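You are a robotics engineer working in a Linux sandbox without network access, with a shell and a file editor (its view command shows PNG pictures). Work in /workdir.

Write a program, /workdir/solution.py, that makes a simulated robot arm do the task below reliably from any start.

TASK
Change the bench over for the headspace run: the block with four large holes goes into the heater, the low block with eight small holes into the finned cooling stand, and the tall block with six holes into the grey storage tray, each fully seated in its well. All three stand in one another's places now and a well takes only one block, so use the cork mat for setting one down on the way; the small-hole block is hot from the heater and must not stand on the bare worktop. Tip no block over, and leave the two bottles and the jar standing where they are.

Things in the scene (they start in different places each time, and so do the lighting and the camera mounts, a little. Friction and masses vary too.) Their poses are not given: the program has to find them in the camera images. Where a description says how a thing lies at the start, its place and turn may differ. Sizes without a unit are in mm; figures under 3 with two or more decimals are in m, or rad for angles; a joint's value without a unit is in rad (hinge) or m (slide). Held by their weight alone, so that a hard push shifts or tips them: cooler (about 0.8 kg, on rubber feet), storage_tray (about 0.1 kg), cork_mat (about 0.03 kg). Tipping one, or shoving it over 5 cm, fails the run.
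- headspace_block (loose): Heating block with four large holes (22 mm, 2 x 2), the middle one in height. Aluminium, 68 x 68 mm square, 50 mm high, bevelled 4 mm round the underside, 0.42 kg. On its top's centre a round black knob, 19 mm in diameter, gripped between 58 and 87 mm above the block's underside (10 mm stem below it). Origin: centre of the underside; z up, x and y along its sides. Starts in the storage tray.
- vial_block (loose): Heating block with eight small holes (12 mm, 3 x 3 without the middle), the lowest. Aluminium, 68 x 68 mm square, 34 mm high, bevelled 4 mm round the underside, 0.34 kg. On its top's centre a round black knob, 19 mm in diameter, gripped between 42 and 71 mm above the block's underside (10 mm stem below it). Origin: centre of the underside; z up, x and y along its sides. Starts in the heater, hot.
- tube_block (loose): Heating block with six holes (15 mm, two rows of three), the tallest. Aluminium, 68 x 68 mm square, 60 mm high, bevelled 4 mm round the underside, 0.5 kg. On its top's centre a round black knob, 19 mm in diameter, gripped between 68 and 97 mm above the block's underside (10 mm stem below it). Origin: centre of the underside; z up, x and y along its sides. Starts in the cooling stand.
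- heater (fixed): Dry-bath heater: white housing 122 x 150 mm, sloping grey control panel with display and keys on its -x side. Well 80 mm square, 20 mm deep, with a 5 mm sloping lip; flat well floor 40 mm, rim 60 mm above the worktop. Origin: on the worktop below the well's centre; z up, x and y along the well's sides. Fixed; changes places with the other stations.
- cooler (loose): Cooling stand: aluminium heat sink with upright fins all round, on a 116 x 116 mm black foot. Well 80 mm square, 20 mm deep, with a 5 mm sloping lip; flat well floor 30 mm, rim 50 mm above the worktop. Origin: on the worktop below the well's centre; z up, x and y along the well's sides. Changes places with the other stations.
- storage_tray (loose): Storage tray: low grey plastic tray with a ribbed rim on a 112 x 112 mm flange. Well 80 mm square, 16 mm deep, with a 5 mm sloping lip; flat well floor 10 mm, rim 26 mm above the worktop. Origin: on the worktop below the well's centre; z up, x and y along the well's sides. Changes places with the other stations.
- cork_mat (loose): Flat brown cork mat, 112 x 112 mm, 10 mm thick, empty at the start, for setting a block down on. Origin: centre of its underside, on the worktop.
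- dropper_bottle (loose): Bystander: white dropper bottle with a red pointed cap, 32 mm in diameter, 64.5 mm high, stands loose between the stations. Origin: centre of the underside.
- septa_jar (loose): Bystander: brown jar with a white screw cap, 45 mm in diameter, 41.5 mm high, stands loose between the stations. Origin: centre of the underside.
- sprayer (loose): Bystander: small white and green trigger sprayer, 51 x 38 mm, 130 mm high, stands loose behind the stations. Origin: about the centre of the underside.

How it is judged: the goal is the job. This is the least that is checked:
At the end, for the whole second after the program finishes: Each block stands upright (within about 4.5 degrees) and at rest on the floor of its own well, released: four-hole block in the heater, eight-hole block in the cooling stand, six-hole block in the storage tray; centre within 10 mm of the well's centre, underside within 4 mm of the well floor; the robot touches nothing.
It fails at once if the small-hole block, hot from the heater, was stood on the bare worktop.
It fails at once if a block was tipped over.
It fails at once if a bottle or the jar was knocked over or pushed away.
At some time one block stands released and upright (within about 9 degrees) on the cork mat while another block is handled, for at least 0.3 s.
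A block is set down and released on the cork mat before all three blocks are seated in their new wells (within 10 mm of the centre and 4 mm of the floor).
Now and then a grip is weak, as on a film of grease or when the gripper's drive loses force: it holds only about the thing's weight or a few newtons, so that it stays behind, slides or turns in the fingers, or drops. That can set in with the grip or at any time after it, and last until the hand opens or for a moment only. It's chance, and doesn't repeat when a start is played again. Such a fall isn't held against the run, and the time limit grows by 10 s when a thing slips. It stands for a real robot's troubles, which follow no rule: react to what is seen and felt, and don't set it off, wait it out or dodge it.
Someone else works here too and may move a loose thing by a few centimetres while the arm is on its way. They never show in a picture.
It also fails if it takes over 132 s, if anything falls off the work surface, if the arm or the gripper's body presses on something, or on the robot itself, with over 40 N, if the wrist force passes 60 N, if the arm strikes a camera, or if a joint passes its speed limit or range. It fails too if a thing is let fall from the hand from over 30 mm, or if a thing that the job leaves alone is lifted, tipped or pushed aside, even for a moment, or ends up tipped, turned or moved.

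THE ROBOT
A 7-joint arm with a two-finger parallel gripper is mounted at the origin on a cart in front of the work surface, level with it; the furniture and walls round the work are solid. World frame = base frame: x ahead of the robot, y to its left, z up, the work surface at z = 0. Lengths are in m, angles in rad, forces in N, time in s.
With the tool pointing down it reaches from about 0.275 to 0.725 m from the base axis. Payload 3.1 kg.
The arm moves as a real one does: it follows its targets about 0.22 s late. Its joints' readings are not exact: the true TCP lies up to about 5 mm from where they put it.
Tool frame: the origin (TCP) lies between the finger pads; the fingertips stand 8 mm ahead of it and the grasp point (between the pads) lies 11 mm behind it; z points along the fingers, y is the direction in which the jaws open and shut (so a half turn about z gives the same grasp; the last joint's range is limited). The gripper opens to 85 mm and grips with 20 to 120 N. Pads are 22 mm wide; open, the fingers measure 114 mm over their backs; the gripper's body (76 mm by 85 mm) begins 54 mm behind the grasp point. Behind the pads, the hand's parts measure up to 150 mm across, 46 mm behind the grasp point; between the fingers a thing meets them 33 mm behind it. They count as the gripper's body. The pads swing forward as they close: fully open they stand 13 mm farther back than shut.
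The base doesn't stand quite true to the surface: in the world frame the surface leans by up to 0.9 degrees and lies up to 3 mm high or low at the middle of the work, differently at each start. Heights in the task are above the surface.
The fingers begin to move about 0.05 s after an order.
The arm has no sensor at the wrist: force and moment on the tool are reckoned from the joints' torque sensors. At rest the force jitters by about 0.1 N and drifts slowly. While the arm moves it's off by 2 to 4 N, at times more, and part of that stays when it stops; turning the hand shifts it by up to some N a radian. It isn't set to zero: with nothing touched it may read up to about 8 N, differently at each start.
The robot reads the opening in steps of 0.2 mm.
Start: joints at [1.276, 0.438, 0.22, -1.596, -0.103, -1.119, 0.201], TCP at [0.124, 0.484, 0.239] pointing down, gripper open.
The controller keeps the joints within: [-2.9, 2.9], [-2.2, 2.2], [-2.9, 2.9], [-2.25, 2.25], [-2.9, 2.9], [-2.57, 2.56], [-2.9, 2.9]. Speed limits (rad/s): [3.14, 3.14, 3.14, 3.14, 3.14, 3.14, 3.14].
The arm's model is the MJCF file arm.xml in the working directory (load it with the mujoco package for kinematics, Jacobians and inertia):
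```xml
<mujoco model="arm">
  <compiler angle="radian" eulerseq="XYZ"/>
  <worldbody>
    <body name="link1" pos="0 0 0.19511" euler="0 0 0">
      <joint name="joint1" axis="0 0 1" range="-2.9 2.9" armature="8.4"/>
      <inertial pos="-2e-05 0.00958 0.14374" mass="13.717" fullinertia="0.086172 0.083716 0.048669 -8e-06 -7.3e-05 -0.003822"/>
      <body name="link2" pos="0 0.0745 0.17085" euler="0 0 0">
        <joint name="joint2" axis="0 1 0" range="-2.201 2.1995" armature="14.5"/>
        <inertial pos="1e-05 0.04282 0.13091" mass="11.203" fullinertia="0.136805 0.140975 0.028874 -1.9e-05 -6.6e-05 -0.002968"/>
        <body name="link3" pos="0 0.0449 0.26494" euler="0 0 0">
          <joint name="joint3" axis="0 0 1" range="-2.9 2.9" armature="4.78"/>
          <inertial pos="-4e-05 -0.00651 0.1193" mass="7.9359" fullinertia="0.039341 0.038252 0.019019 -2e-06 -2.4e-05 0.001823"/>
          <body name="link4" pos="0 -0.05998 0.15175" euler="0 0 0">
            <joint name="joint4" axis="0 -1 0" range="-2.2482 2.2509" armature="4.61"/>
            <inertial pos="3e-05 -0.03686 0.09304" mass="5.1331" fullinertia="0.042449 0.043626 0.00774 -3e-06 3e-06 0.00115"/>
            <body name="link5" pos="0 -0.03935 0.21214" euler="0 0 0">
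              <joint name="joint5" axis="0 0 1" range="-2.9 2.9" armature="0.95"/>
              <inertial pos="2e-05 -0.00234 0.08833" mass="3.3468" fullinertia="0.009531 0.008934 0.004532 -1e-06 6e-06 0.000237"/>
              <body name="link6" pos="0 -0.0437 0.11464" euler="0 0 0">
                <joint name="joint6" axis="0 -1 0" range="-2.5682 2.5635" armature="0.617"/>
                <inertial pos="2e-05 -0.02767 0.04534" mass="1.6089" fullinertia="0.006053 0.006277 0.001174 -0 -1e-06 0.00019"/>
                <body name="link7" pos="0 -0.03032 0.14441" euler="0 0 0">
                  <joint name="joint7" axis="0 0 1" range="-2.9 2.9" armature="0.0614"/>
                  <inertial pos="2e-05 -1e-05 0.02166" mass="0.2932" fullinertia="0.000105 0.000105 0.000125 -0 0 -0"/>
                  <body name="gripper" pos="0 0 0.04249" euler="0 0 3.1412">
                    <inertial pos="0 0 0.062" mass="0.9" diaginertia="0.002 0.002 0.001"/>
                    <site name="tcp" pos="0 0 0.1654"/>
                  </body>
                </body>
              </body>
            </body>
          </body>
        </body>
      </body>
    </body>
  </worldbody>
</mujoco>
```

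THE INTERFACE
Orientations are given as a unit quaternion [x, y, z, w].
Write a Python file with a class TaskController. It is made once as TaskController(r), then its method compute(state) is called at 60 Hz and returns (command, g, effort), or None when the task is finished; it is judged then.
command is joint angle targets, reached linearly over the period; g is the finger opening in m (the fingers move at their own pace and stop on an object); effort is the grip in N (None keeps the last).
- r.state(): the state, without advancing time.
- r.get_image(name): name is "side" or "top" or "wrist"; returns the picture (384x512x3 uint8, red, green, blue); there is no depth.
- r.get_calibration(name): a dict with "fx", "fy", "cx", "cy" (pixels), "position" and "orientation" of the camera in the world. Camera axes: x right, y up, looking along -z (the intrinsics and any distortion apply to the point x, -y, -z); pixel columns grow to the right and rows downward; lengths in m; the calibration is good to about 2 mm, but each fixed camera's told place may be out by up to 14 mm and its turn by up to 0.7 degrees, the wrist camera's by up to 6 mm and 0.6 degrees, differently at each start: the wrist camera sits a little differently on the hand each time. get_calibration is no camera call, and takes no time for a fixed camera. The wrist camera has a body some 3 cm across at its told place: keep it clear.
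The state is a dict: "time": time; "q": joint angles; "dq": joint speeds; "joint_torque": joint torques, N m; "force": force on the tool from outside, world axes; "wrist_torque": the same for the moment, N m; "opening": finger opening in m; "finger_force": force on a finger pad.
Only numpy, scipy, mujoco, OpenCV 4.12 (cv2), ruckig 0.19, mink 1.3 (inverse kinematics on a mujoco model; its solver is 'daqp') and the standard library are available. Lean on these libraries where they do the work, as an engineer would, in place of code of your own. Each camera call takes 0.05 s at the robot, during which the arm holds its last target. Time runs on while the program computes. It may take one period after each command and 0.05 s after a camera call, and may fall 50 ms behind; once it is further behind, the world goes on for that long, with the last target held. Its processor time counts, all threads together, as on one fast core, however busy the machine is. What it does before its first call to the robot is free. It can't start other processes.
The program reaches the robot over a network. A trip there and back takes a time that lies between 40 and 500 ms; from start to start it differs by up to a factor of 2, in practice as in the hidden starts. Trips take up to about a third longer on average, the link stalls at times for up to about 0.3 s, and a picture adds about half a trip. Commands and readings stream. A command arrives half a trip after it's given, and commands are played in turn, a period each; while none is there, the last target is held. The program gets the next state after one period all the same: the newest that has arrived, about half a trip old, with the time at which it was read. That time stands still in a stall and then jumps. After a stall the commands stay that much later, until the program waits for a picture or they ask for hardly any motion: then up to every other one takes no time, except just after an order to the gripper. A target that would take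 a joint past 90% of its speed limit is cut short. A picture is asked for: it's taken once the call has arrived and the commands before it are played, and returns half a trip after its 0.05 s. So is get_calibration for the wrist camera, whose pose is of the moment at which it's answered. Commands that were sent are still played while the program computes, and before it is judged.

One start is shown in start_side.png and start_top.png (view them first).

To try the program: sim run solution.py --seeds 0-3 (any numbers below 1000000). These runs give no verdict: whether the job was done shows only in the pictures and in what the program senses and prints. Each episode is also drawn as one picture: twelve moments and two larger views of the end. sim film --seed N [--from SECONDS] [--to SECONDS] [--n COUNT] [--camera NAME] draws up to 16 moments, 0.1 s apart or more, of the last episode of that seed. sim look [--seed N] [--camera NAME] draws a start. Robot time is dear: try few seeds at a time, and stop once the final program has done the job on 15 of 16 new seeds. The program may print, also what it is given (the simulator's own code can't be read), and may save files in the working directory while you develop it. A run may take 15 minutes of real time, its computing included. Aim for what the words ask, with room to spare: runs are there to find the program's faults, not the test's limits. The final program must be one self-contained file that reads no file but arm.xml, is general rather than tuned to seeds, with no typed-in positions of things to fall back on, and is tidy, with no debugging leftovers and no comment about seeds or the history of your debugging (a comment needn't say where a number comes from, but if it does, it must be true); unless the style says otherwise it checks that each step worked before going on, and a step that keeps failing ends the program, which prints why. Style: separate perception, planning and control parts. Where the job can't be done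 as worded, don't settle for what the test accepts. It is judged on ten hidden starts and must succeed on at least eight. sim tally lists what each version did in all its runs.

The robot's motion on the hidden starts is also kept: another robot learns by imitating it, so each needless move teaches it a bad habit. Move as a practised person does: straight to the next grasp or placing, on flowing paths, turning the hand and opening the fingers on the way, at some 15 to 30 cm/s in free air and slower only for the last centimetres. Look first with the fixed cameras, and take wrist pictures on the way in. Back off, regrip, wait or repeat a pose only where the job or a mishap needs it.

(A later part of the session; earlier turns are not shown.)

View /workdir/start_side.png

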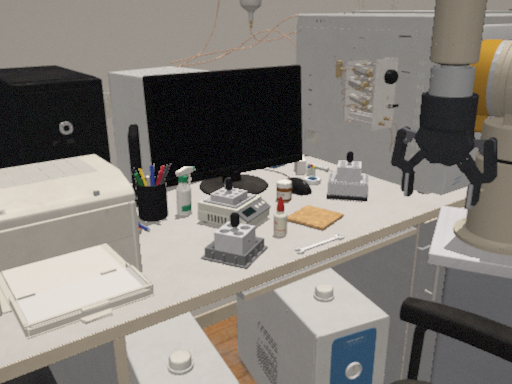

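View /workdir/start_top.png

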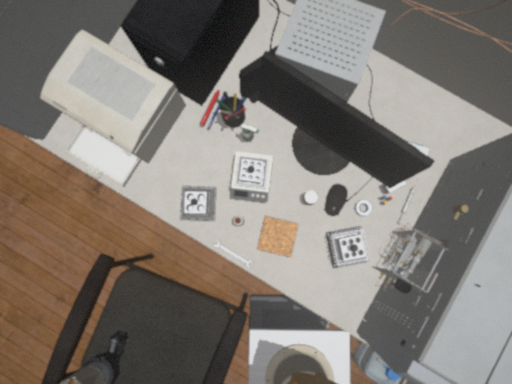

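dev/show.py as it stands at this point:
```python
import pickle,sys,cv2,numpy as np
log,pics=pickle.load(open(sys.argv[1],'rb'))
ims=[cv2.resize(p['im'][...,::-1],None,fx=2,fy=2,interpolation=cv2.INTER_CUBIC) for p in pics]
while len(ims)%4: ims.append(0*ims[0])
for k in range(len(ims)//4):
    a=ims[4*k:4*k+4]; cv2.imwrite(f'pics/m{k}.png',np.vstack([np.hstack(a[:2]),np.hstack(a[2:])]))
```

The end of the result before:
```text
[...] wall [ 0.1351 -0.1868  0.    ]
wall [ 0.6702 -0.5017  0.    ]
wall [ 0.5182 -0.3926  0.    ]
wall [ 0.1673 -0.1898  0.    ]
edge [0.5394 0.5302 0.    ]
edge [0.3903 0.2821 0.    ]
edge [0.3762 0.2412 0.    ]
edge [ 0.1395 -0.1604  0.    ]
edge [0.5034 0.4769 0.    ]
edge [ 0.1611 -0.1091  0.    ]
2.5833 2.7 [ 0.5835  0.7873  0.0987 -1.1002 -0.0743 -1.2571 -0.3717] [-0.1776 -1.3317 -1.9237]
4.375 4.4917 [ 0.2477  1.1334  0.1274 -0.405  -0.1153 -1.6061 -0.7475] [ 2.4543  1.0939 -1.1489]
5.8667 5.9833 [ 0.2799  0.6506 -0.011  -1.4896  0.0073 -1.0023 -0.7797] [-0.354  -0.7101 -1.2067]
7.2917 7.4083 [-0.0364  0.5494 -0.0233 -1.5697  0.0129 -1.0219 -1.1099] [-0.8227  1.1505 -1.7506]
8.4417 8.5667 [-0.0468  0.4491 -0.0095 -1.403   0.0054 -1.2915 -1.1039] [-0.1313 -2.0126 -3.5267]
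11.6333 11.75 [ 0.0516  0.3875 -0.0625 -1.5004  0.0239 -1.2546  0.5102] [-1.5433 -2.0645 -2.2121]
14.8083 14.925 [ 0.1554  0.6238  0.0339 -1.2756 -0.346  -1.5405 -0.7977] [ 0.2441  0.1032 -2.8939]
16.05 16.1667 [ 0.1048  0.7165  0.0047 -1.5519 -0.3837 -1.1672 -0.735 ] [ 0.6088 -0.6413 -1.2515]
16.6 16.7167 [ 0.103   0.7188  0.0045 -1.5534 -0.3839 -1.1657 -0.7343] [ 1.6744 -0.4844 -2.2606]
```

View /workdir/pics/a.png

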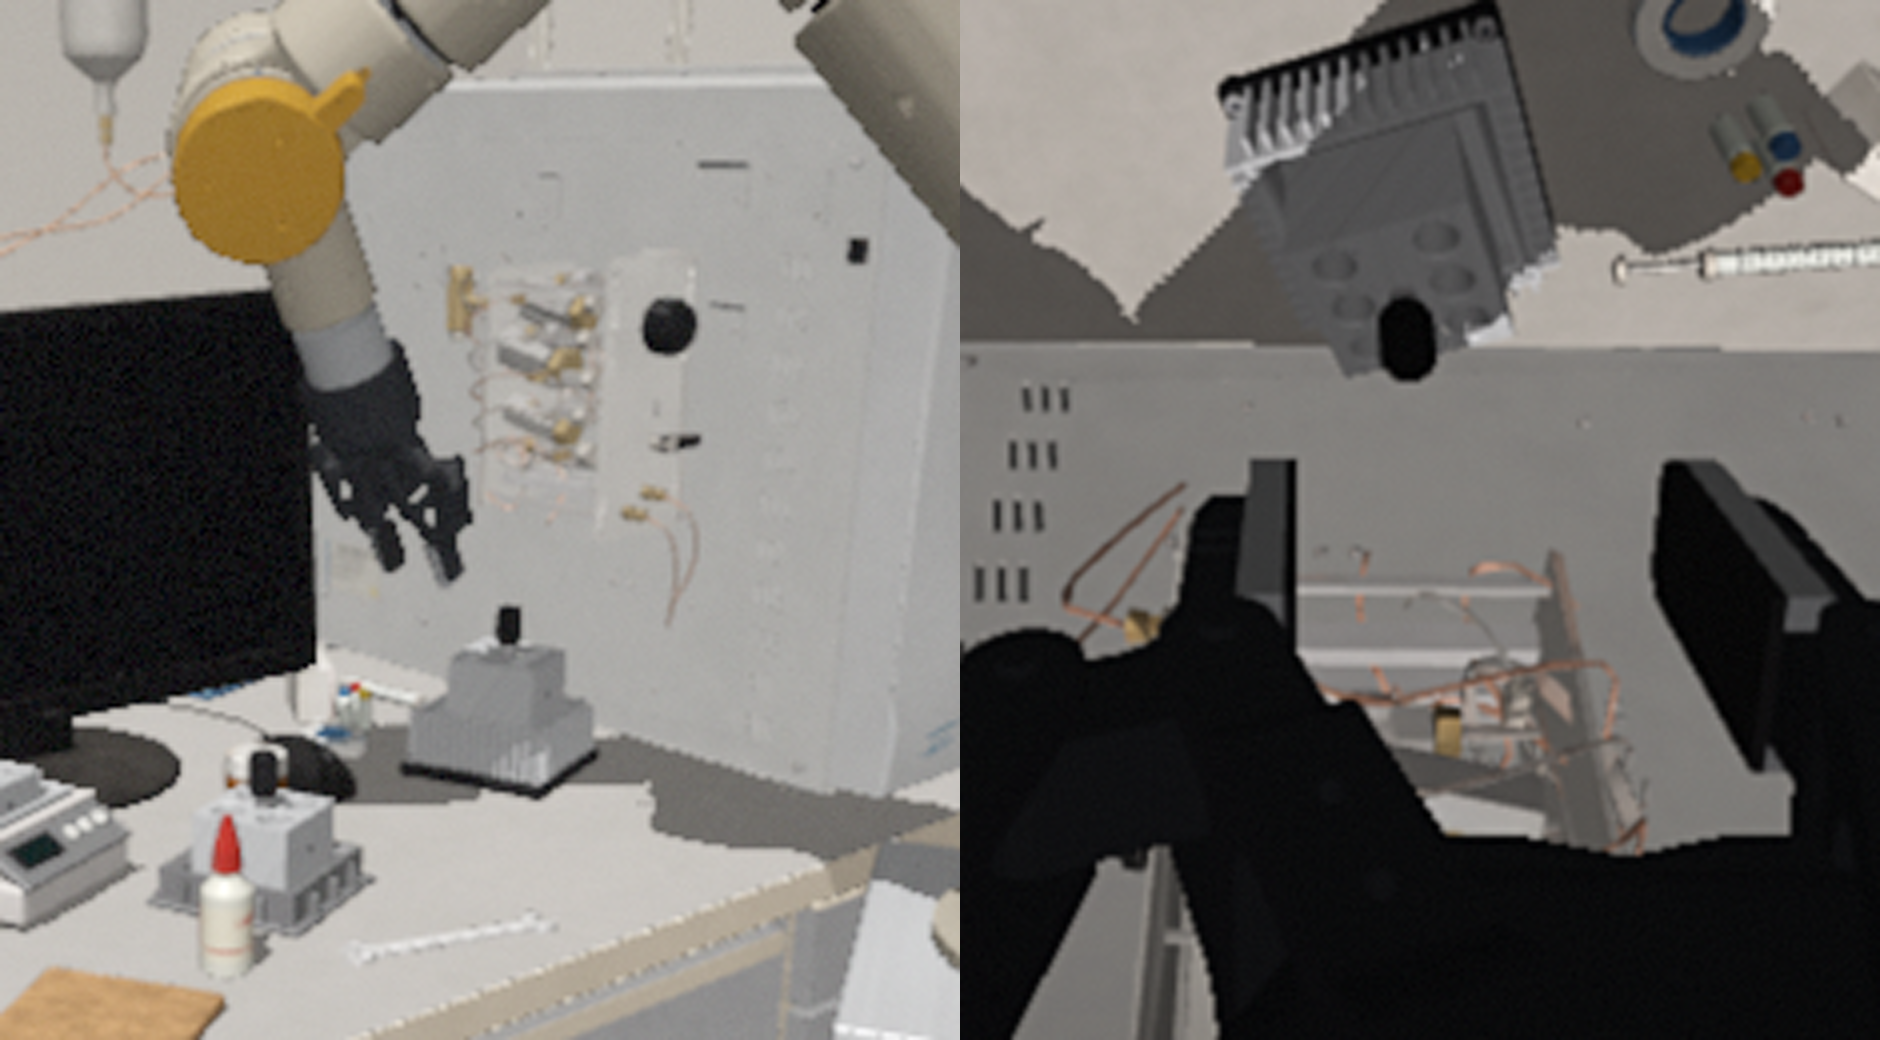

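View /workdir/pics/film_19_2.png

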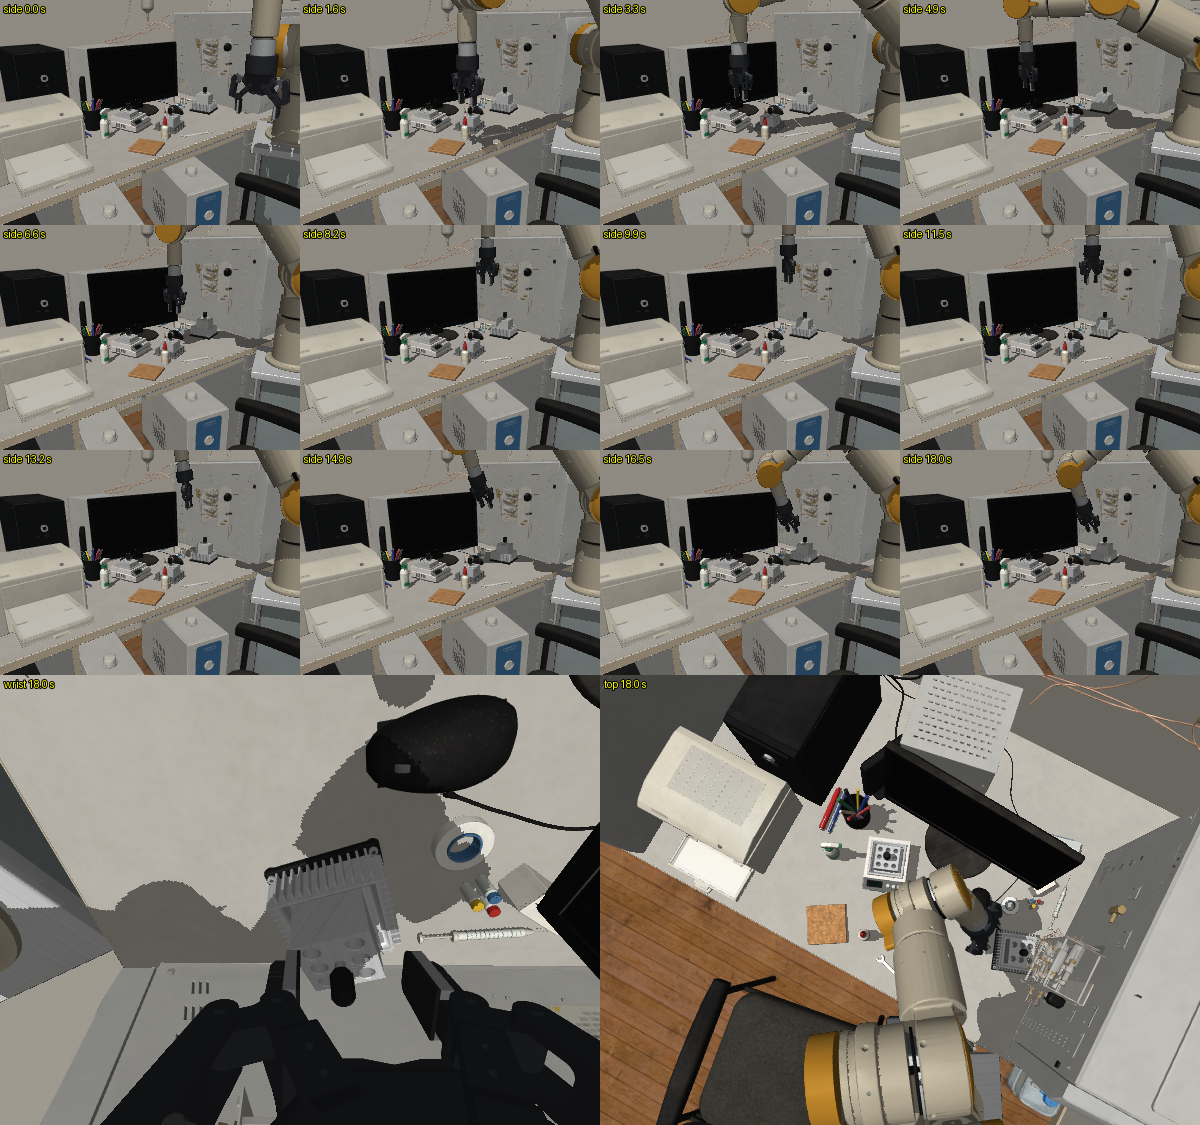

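```bash
cd /workdir; cat dev/base.py > dev/p2.py; cat >> dev/p2.py <<'E'
class TaskController(Base):
    def G(s,x,y,z,yaw,lean,**k):
        p=np.array([x,y,z])+.011*hand(*np.radians([yaw,lean]))[:,2]
        yield from s.go([*p,yaw,lean],**k)
    def pick(s,x,y,z,yaw,lean):
        o=np.tan(np.radians(lean))*.05
        yield from s.G(x+o*.5,y+o*.866,z+.06,yaw,lean); yield from s.snap()
        yield from s.G(x,y,z,yaw,lean,v=.06); yield from s.snap()
        s.g=0; yield from s.wait(.6); yield from s.snap()
        yield from s.G(x,y,z+.035,yaw,lean,v=.05); yield from s.snap()
    def place(s,x,y,z,yaw,lean):
        yield from s.G(x,y,z+.06,yaw,lean); yield from s.snap()
        f=s.st['force'][2]
        yield from s.G(x,y,z-.012,yaw,lean,v=.025,stop=lambda:s.st['force'][2]-f>7); yield from s.wait(.4)
        print(s.x,s.st['force'],s.st['time'])
        s.g=.05; yield from s.wait(.6)
        yield from s.G(x,y,.2,yaw,lean); yield from s.snap()
    def run(s):
        s.g=.05; s.e=80
        yield from s.G(.51,.09,.2,0,0)
        yield from s.pick(.51,.091,.085,0,0)
        yield from s.G(.51,.091,.18,0,0); yield from s.G(.53,.32,.18,0,0)
        yield from s.place(.521,.32,.085,0,0)
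        for a in ((.46,.09,.12,0,0),(.50,.09,.12,60,25)):
            yield from s.G(*a[:2],.18,*a[3:]); yield from s.G(*a); yield from s.snap()
        yield from s.pick(.426,-.214,.113,60,30)
        yield from s.G(.47,-.12,.17,60,30)
        yield from s.place(.51,.091,.095,60,30)
        for a in ((.44,-.18,.12,60,25),(.45,-.12,.12,-30,0)):
            yield from s.G(.47,-.1,.18,*a[3:]); yield from s.G(*a); yield from s.snap(); yield from s.G(.47,-.1,.18,*a[3:])
        yield from s.pick(.699,.139,.098,0,0)
        yield from s.G(.69,.139,.17,0,0); yield from s.snap()
        yield from s.G(.6,.139,.19,0,0); yield from s.snap()
        yield from s.G(.62,.07,.19,30,0); yield from s.snap(); yield from s.snap('top')
E
sim run dev/p2.py --seeds 2; cp data/probe.pkl data/p2.pkl; python dev/show.py data/p2.pkl
```

View /workdir/pics/m0.png

View /workdir/pics/m1.png

View /workdir/pics/m3.png

View /workdir/pics/m5.png

```text
seed 2: stopped at 13.24 s: the force at the wrist passed 60 N (13.24 s)
  peaks (forces smoothed over 0.04 s; joint_speed as a share of its limit): {'wrist_N': 60.6, 'joint_speed': 0.25}
seed 2 drawn, picture: /workdir/pics/film_20_2.png
1 run
```

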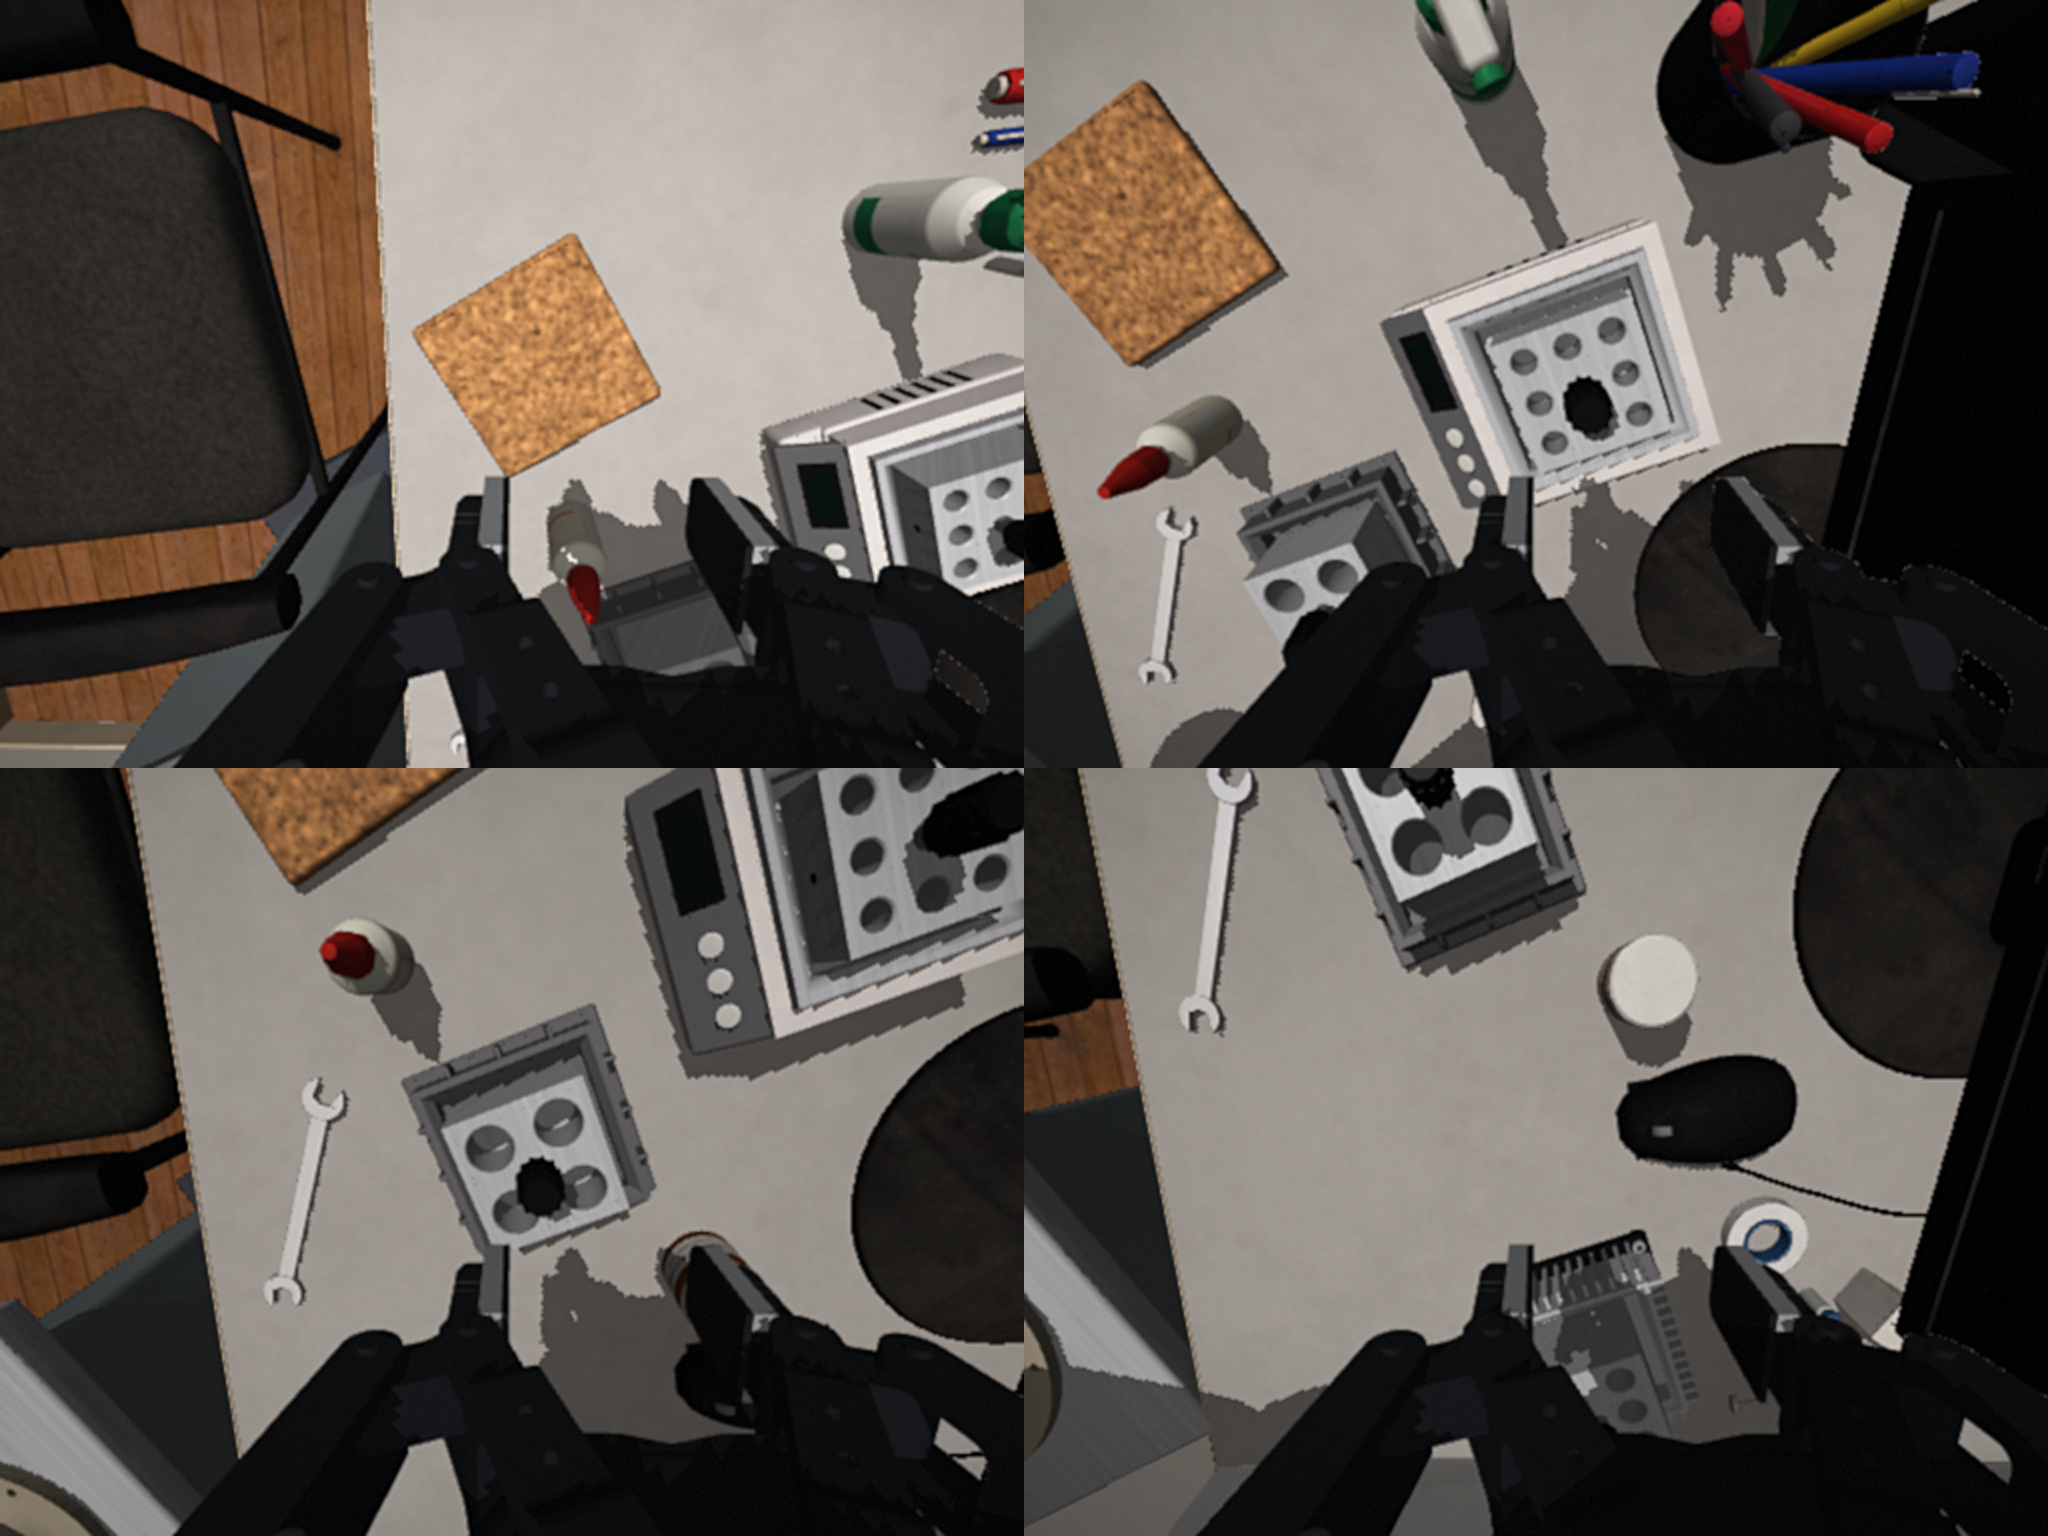

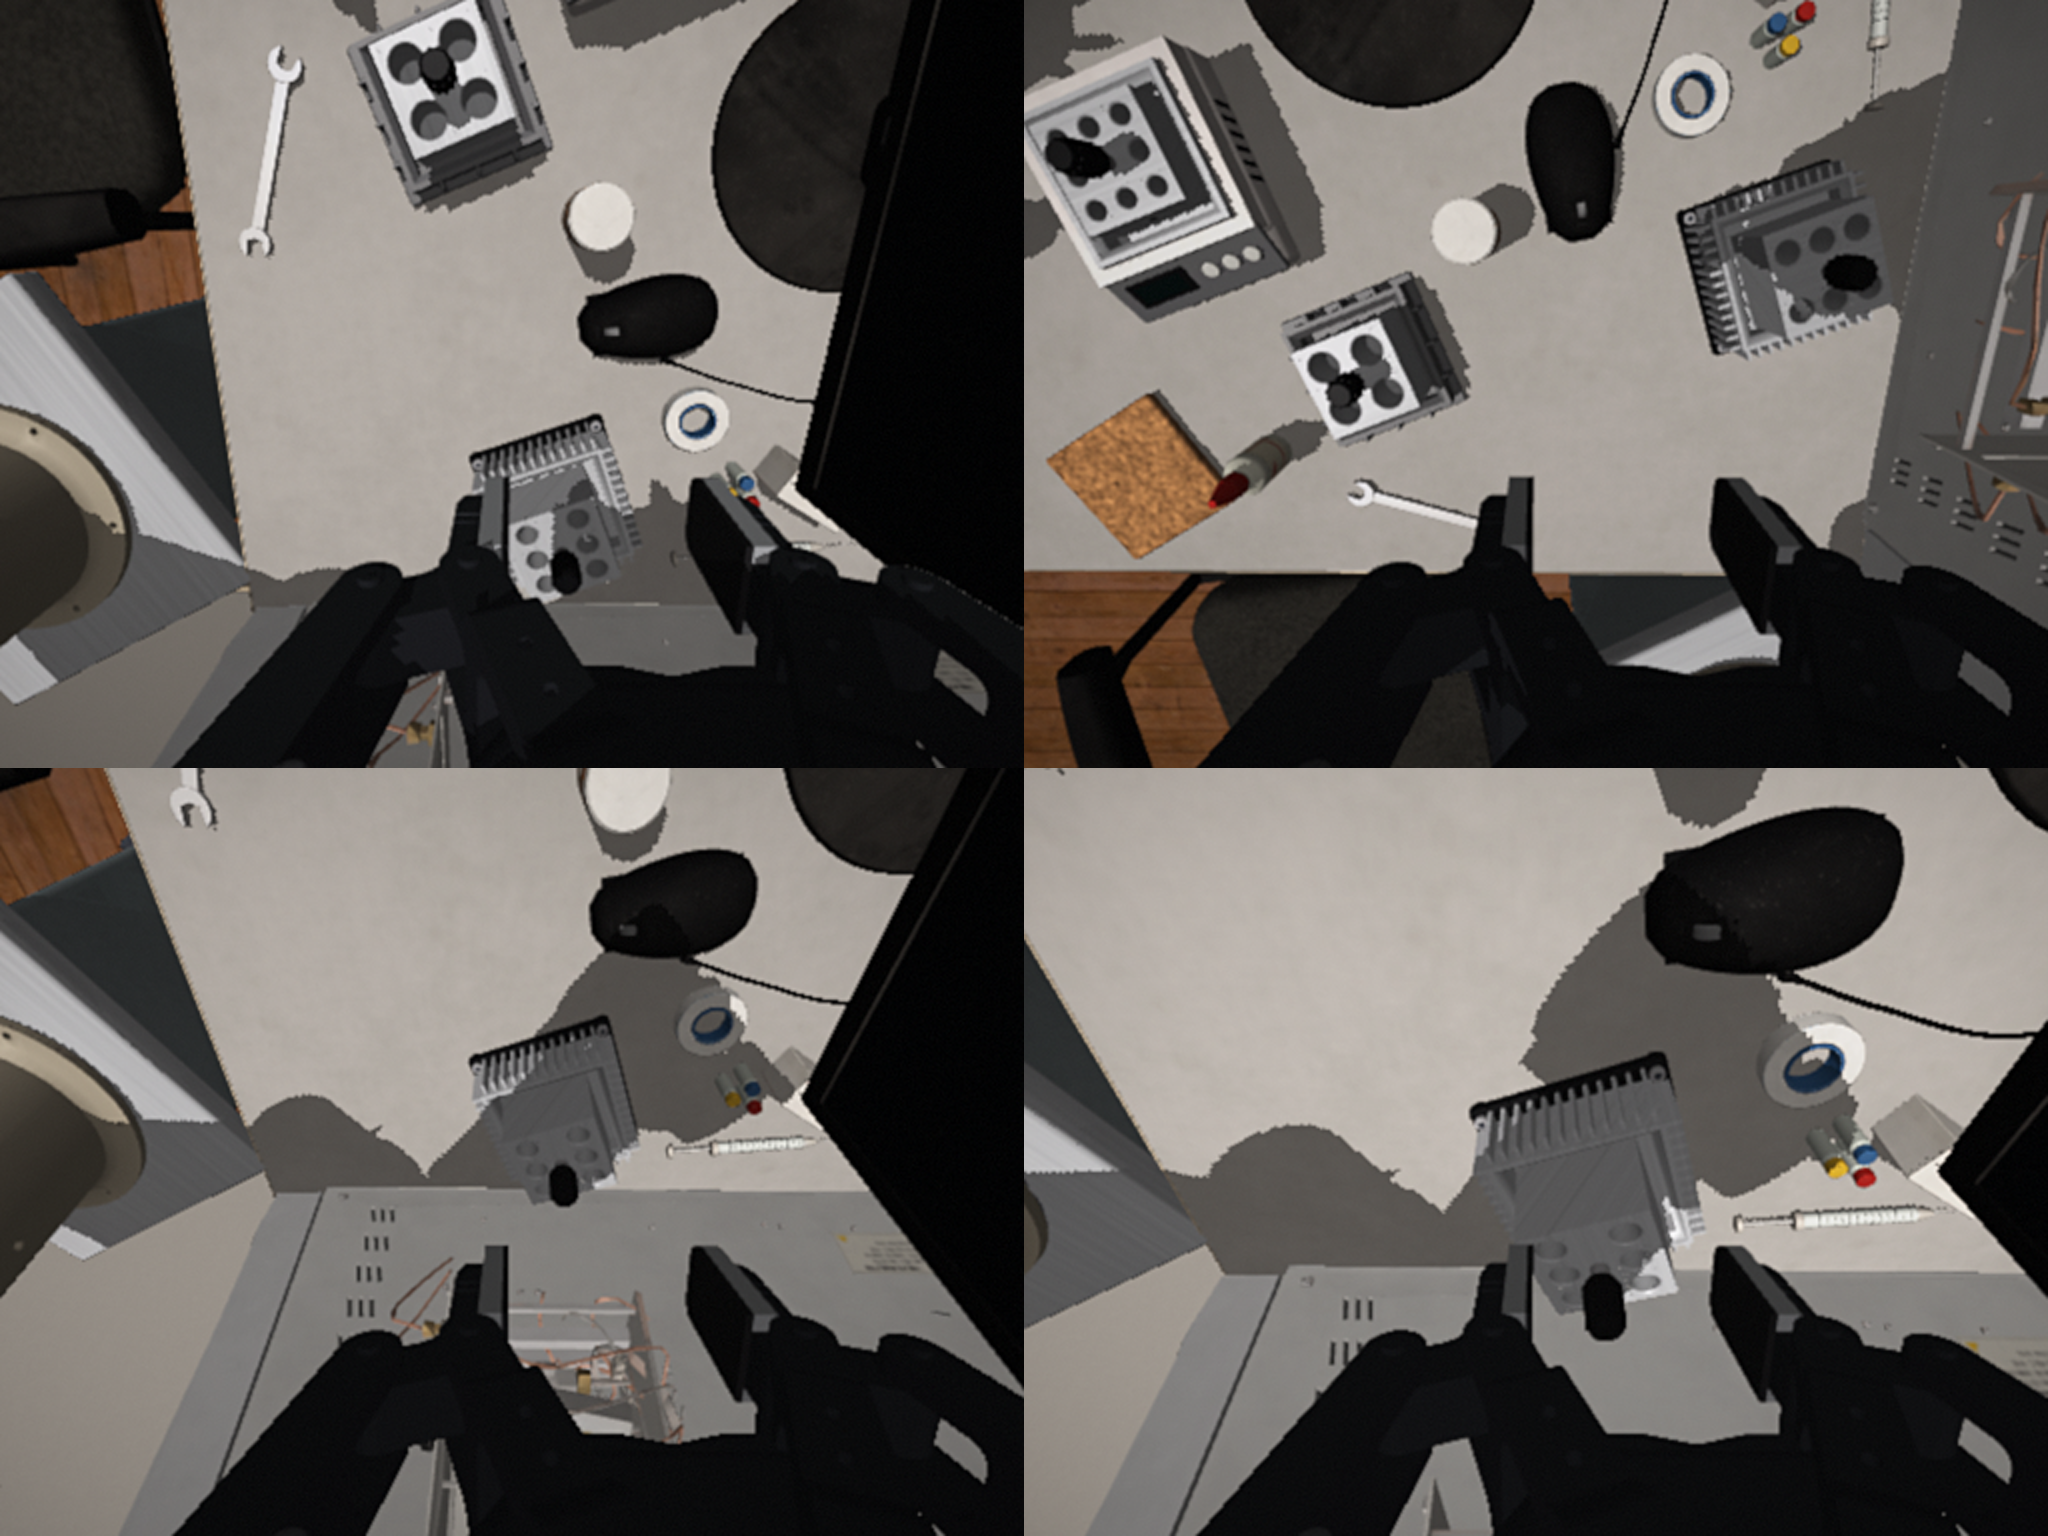

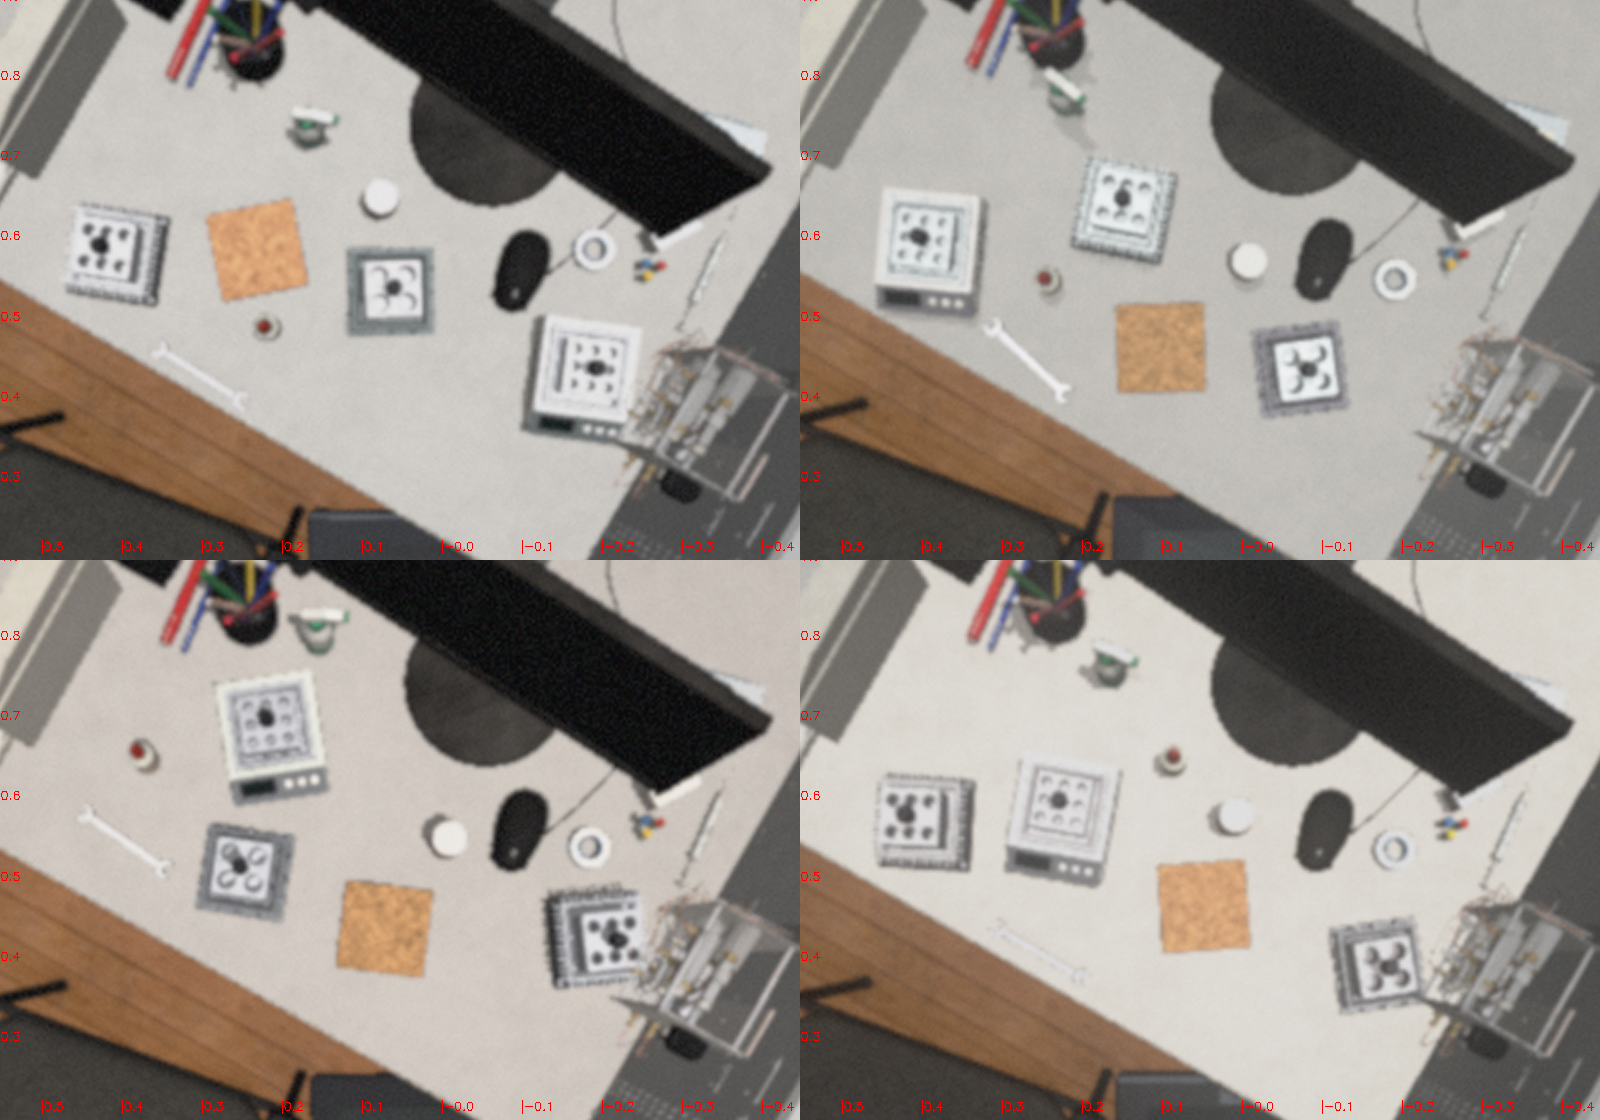

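```text
The path /workdir/pics/m5.png does not exist. Please provide a valid path.
```

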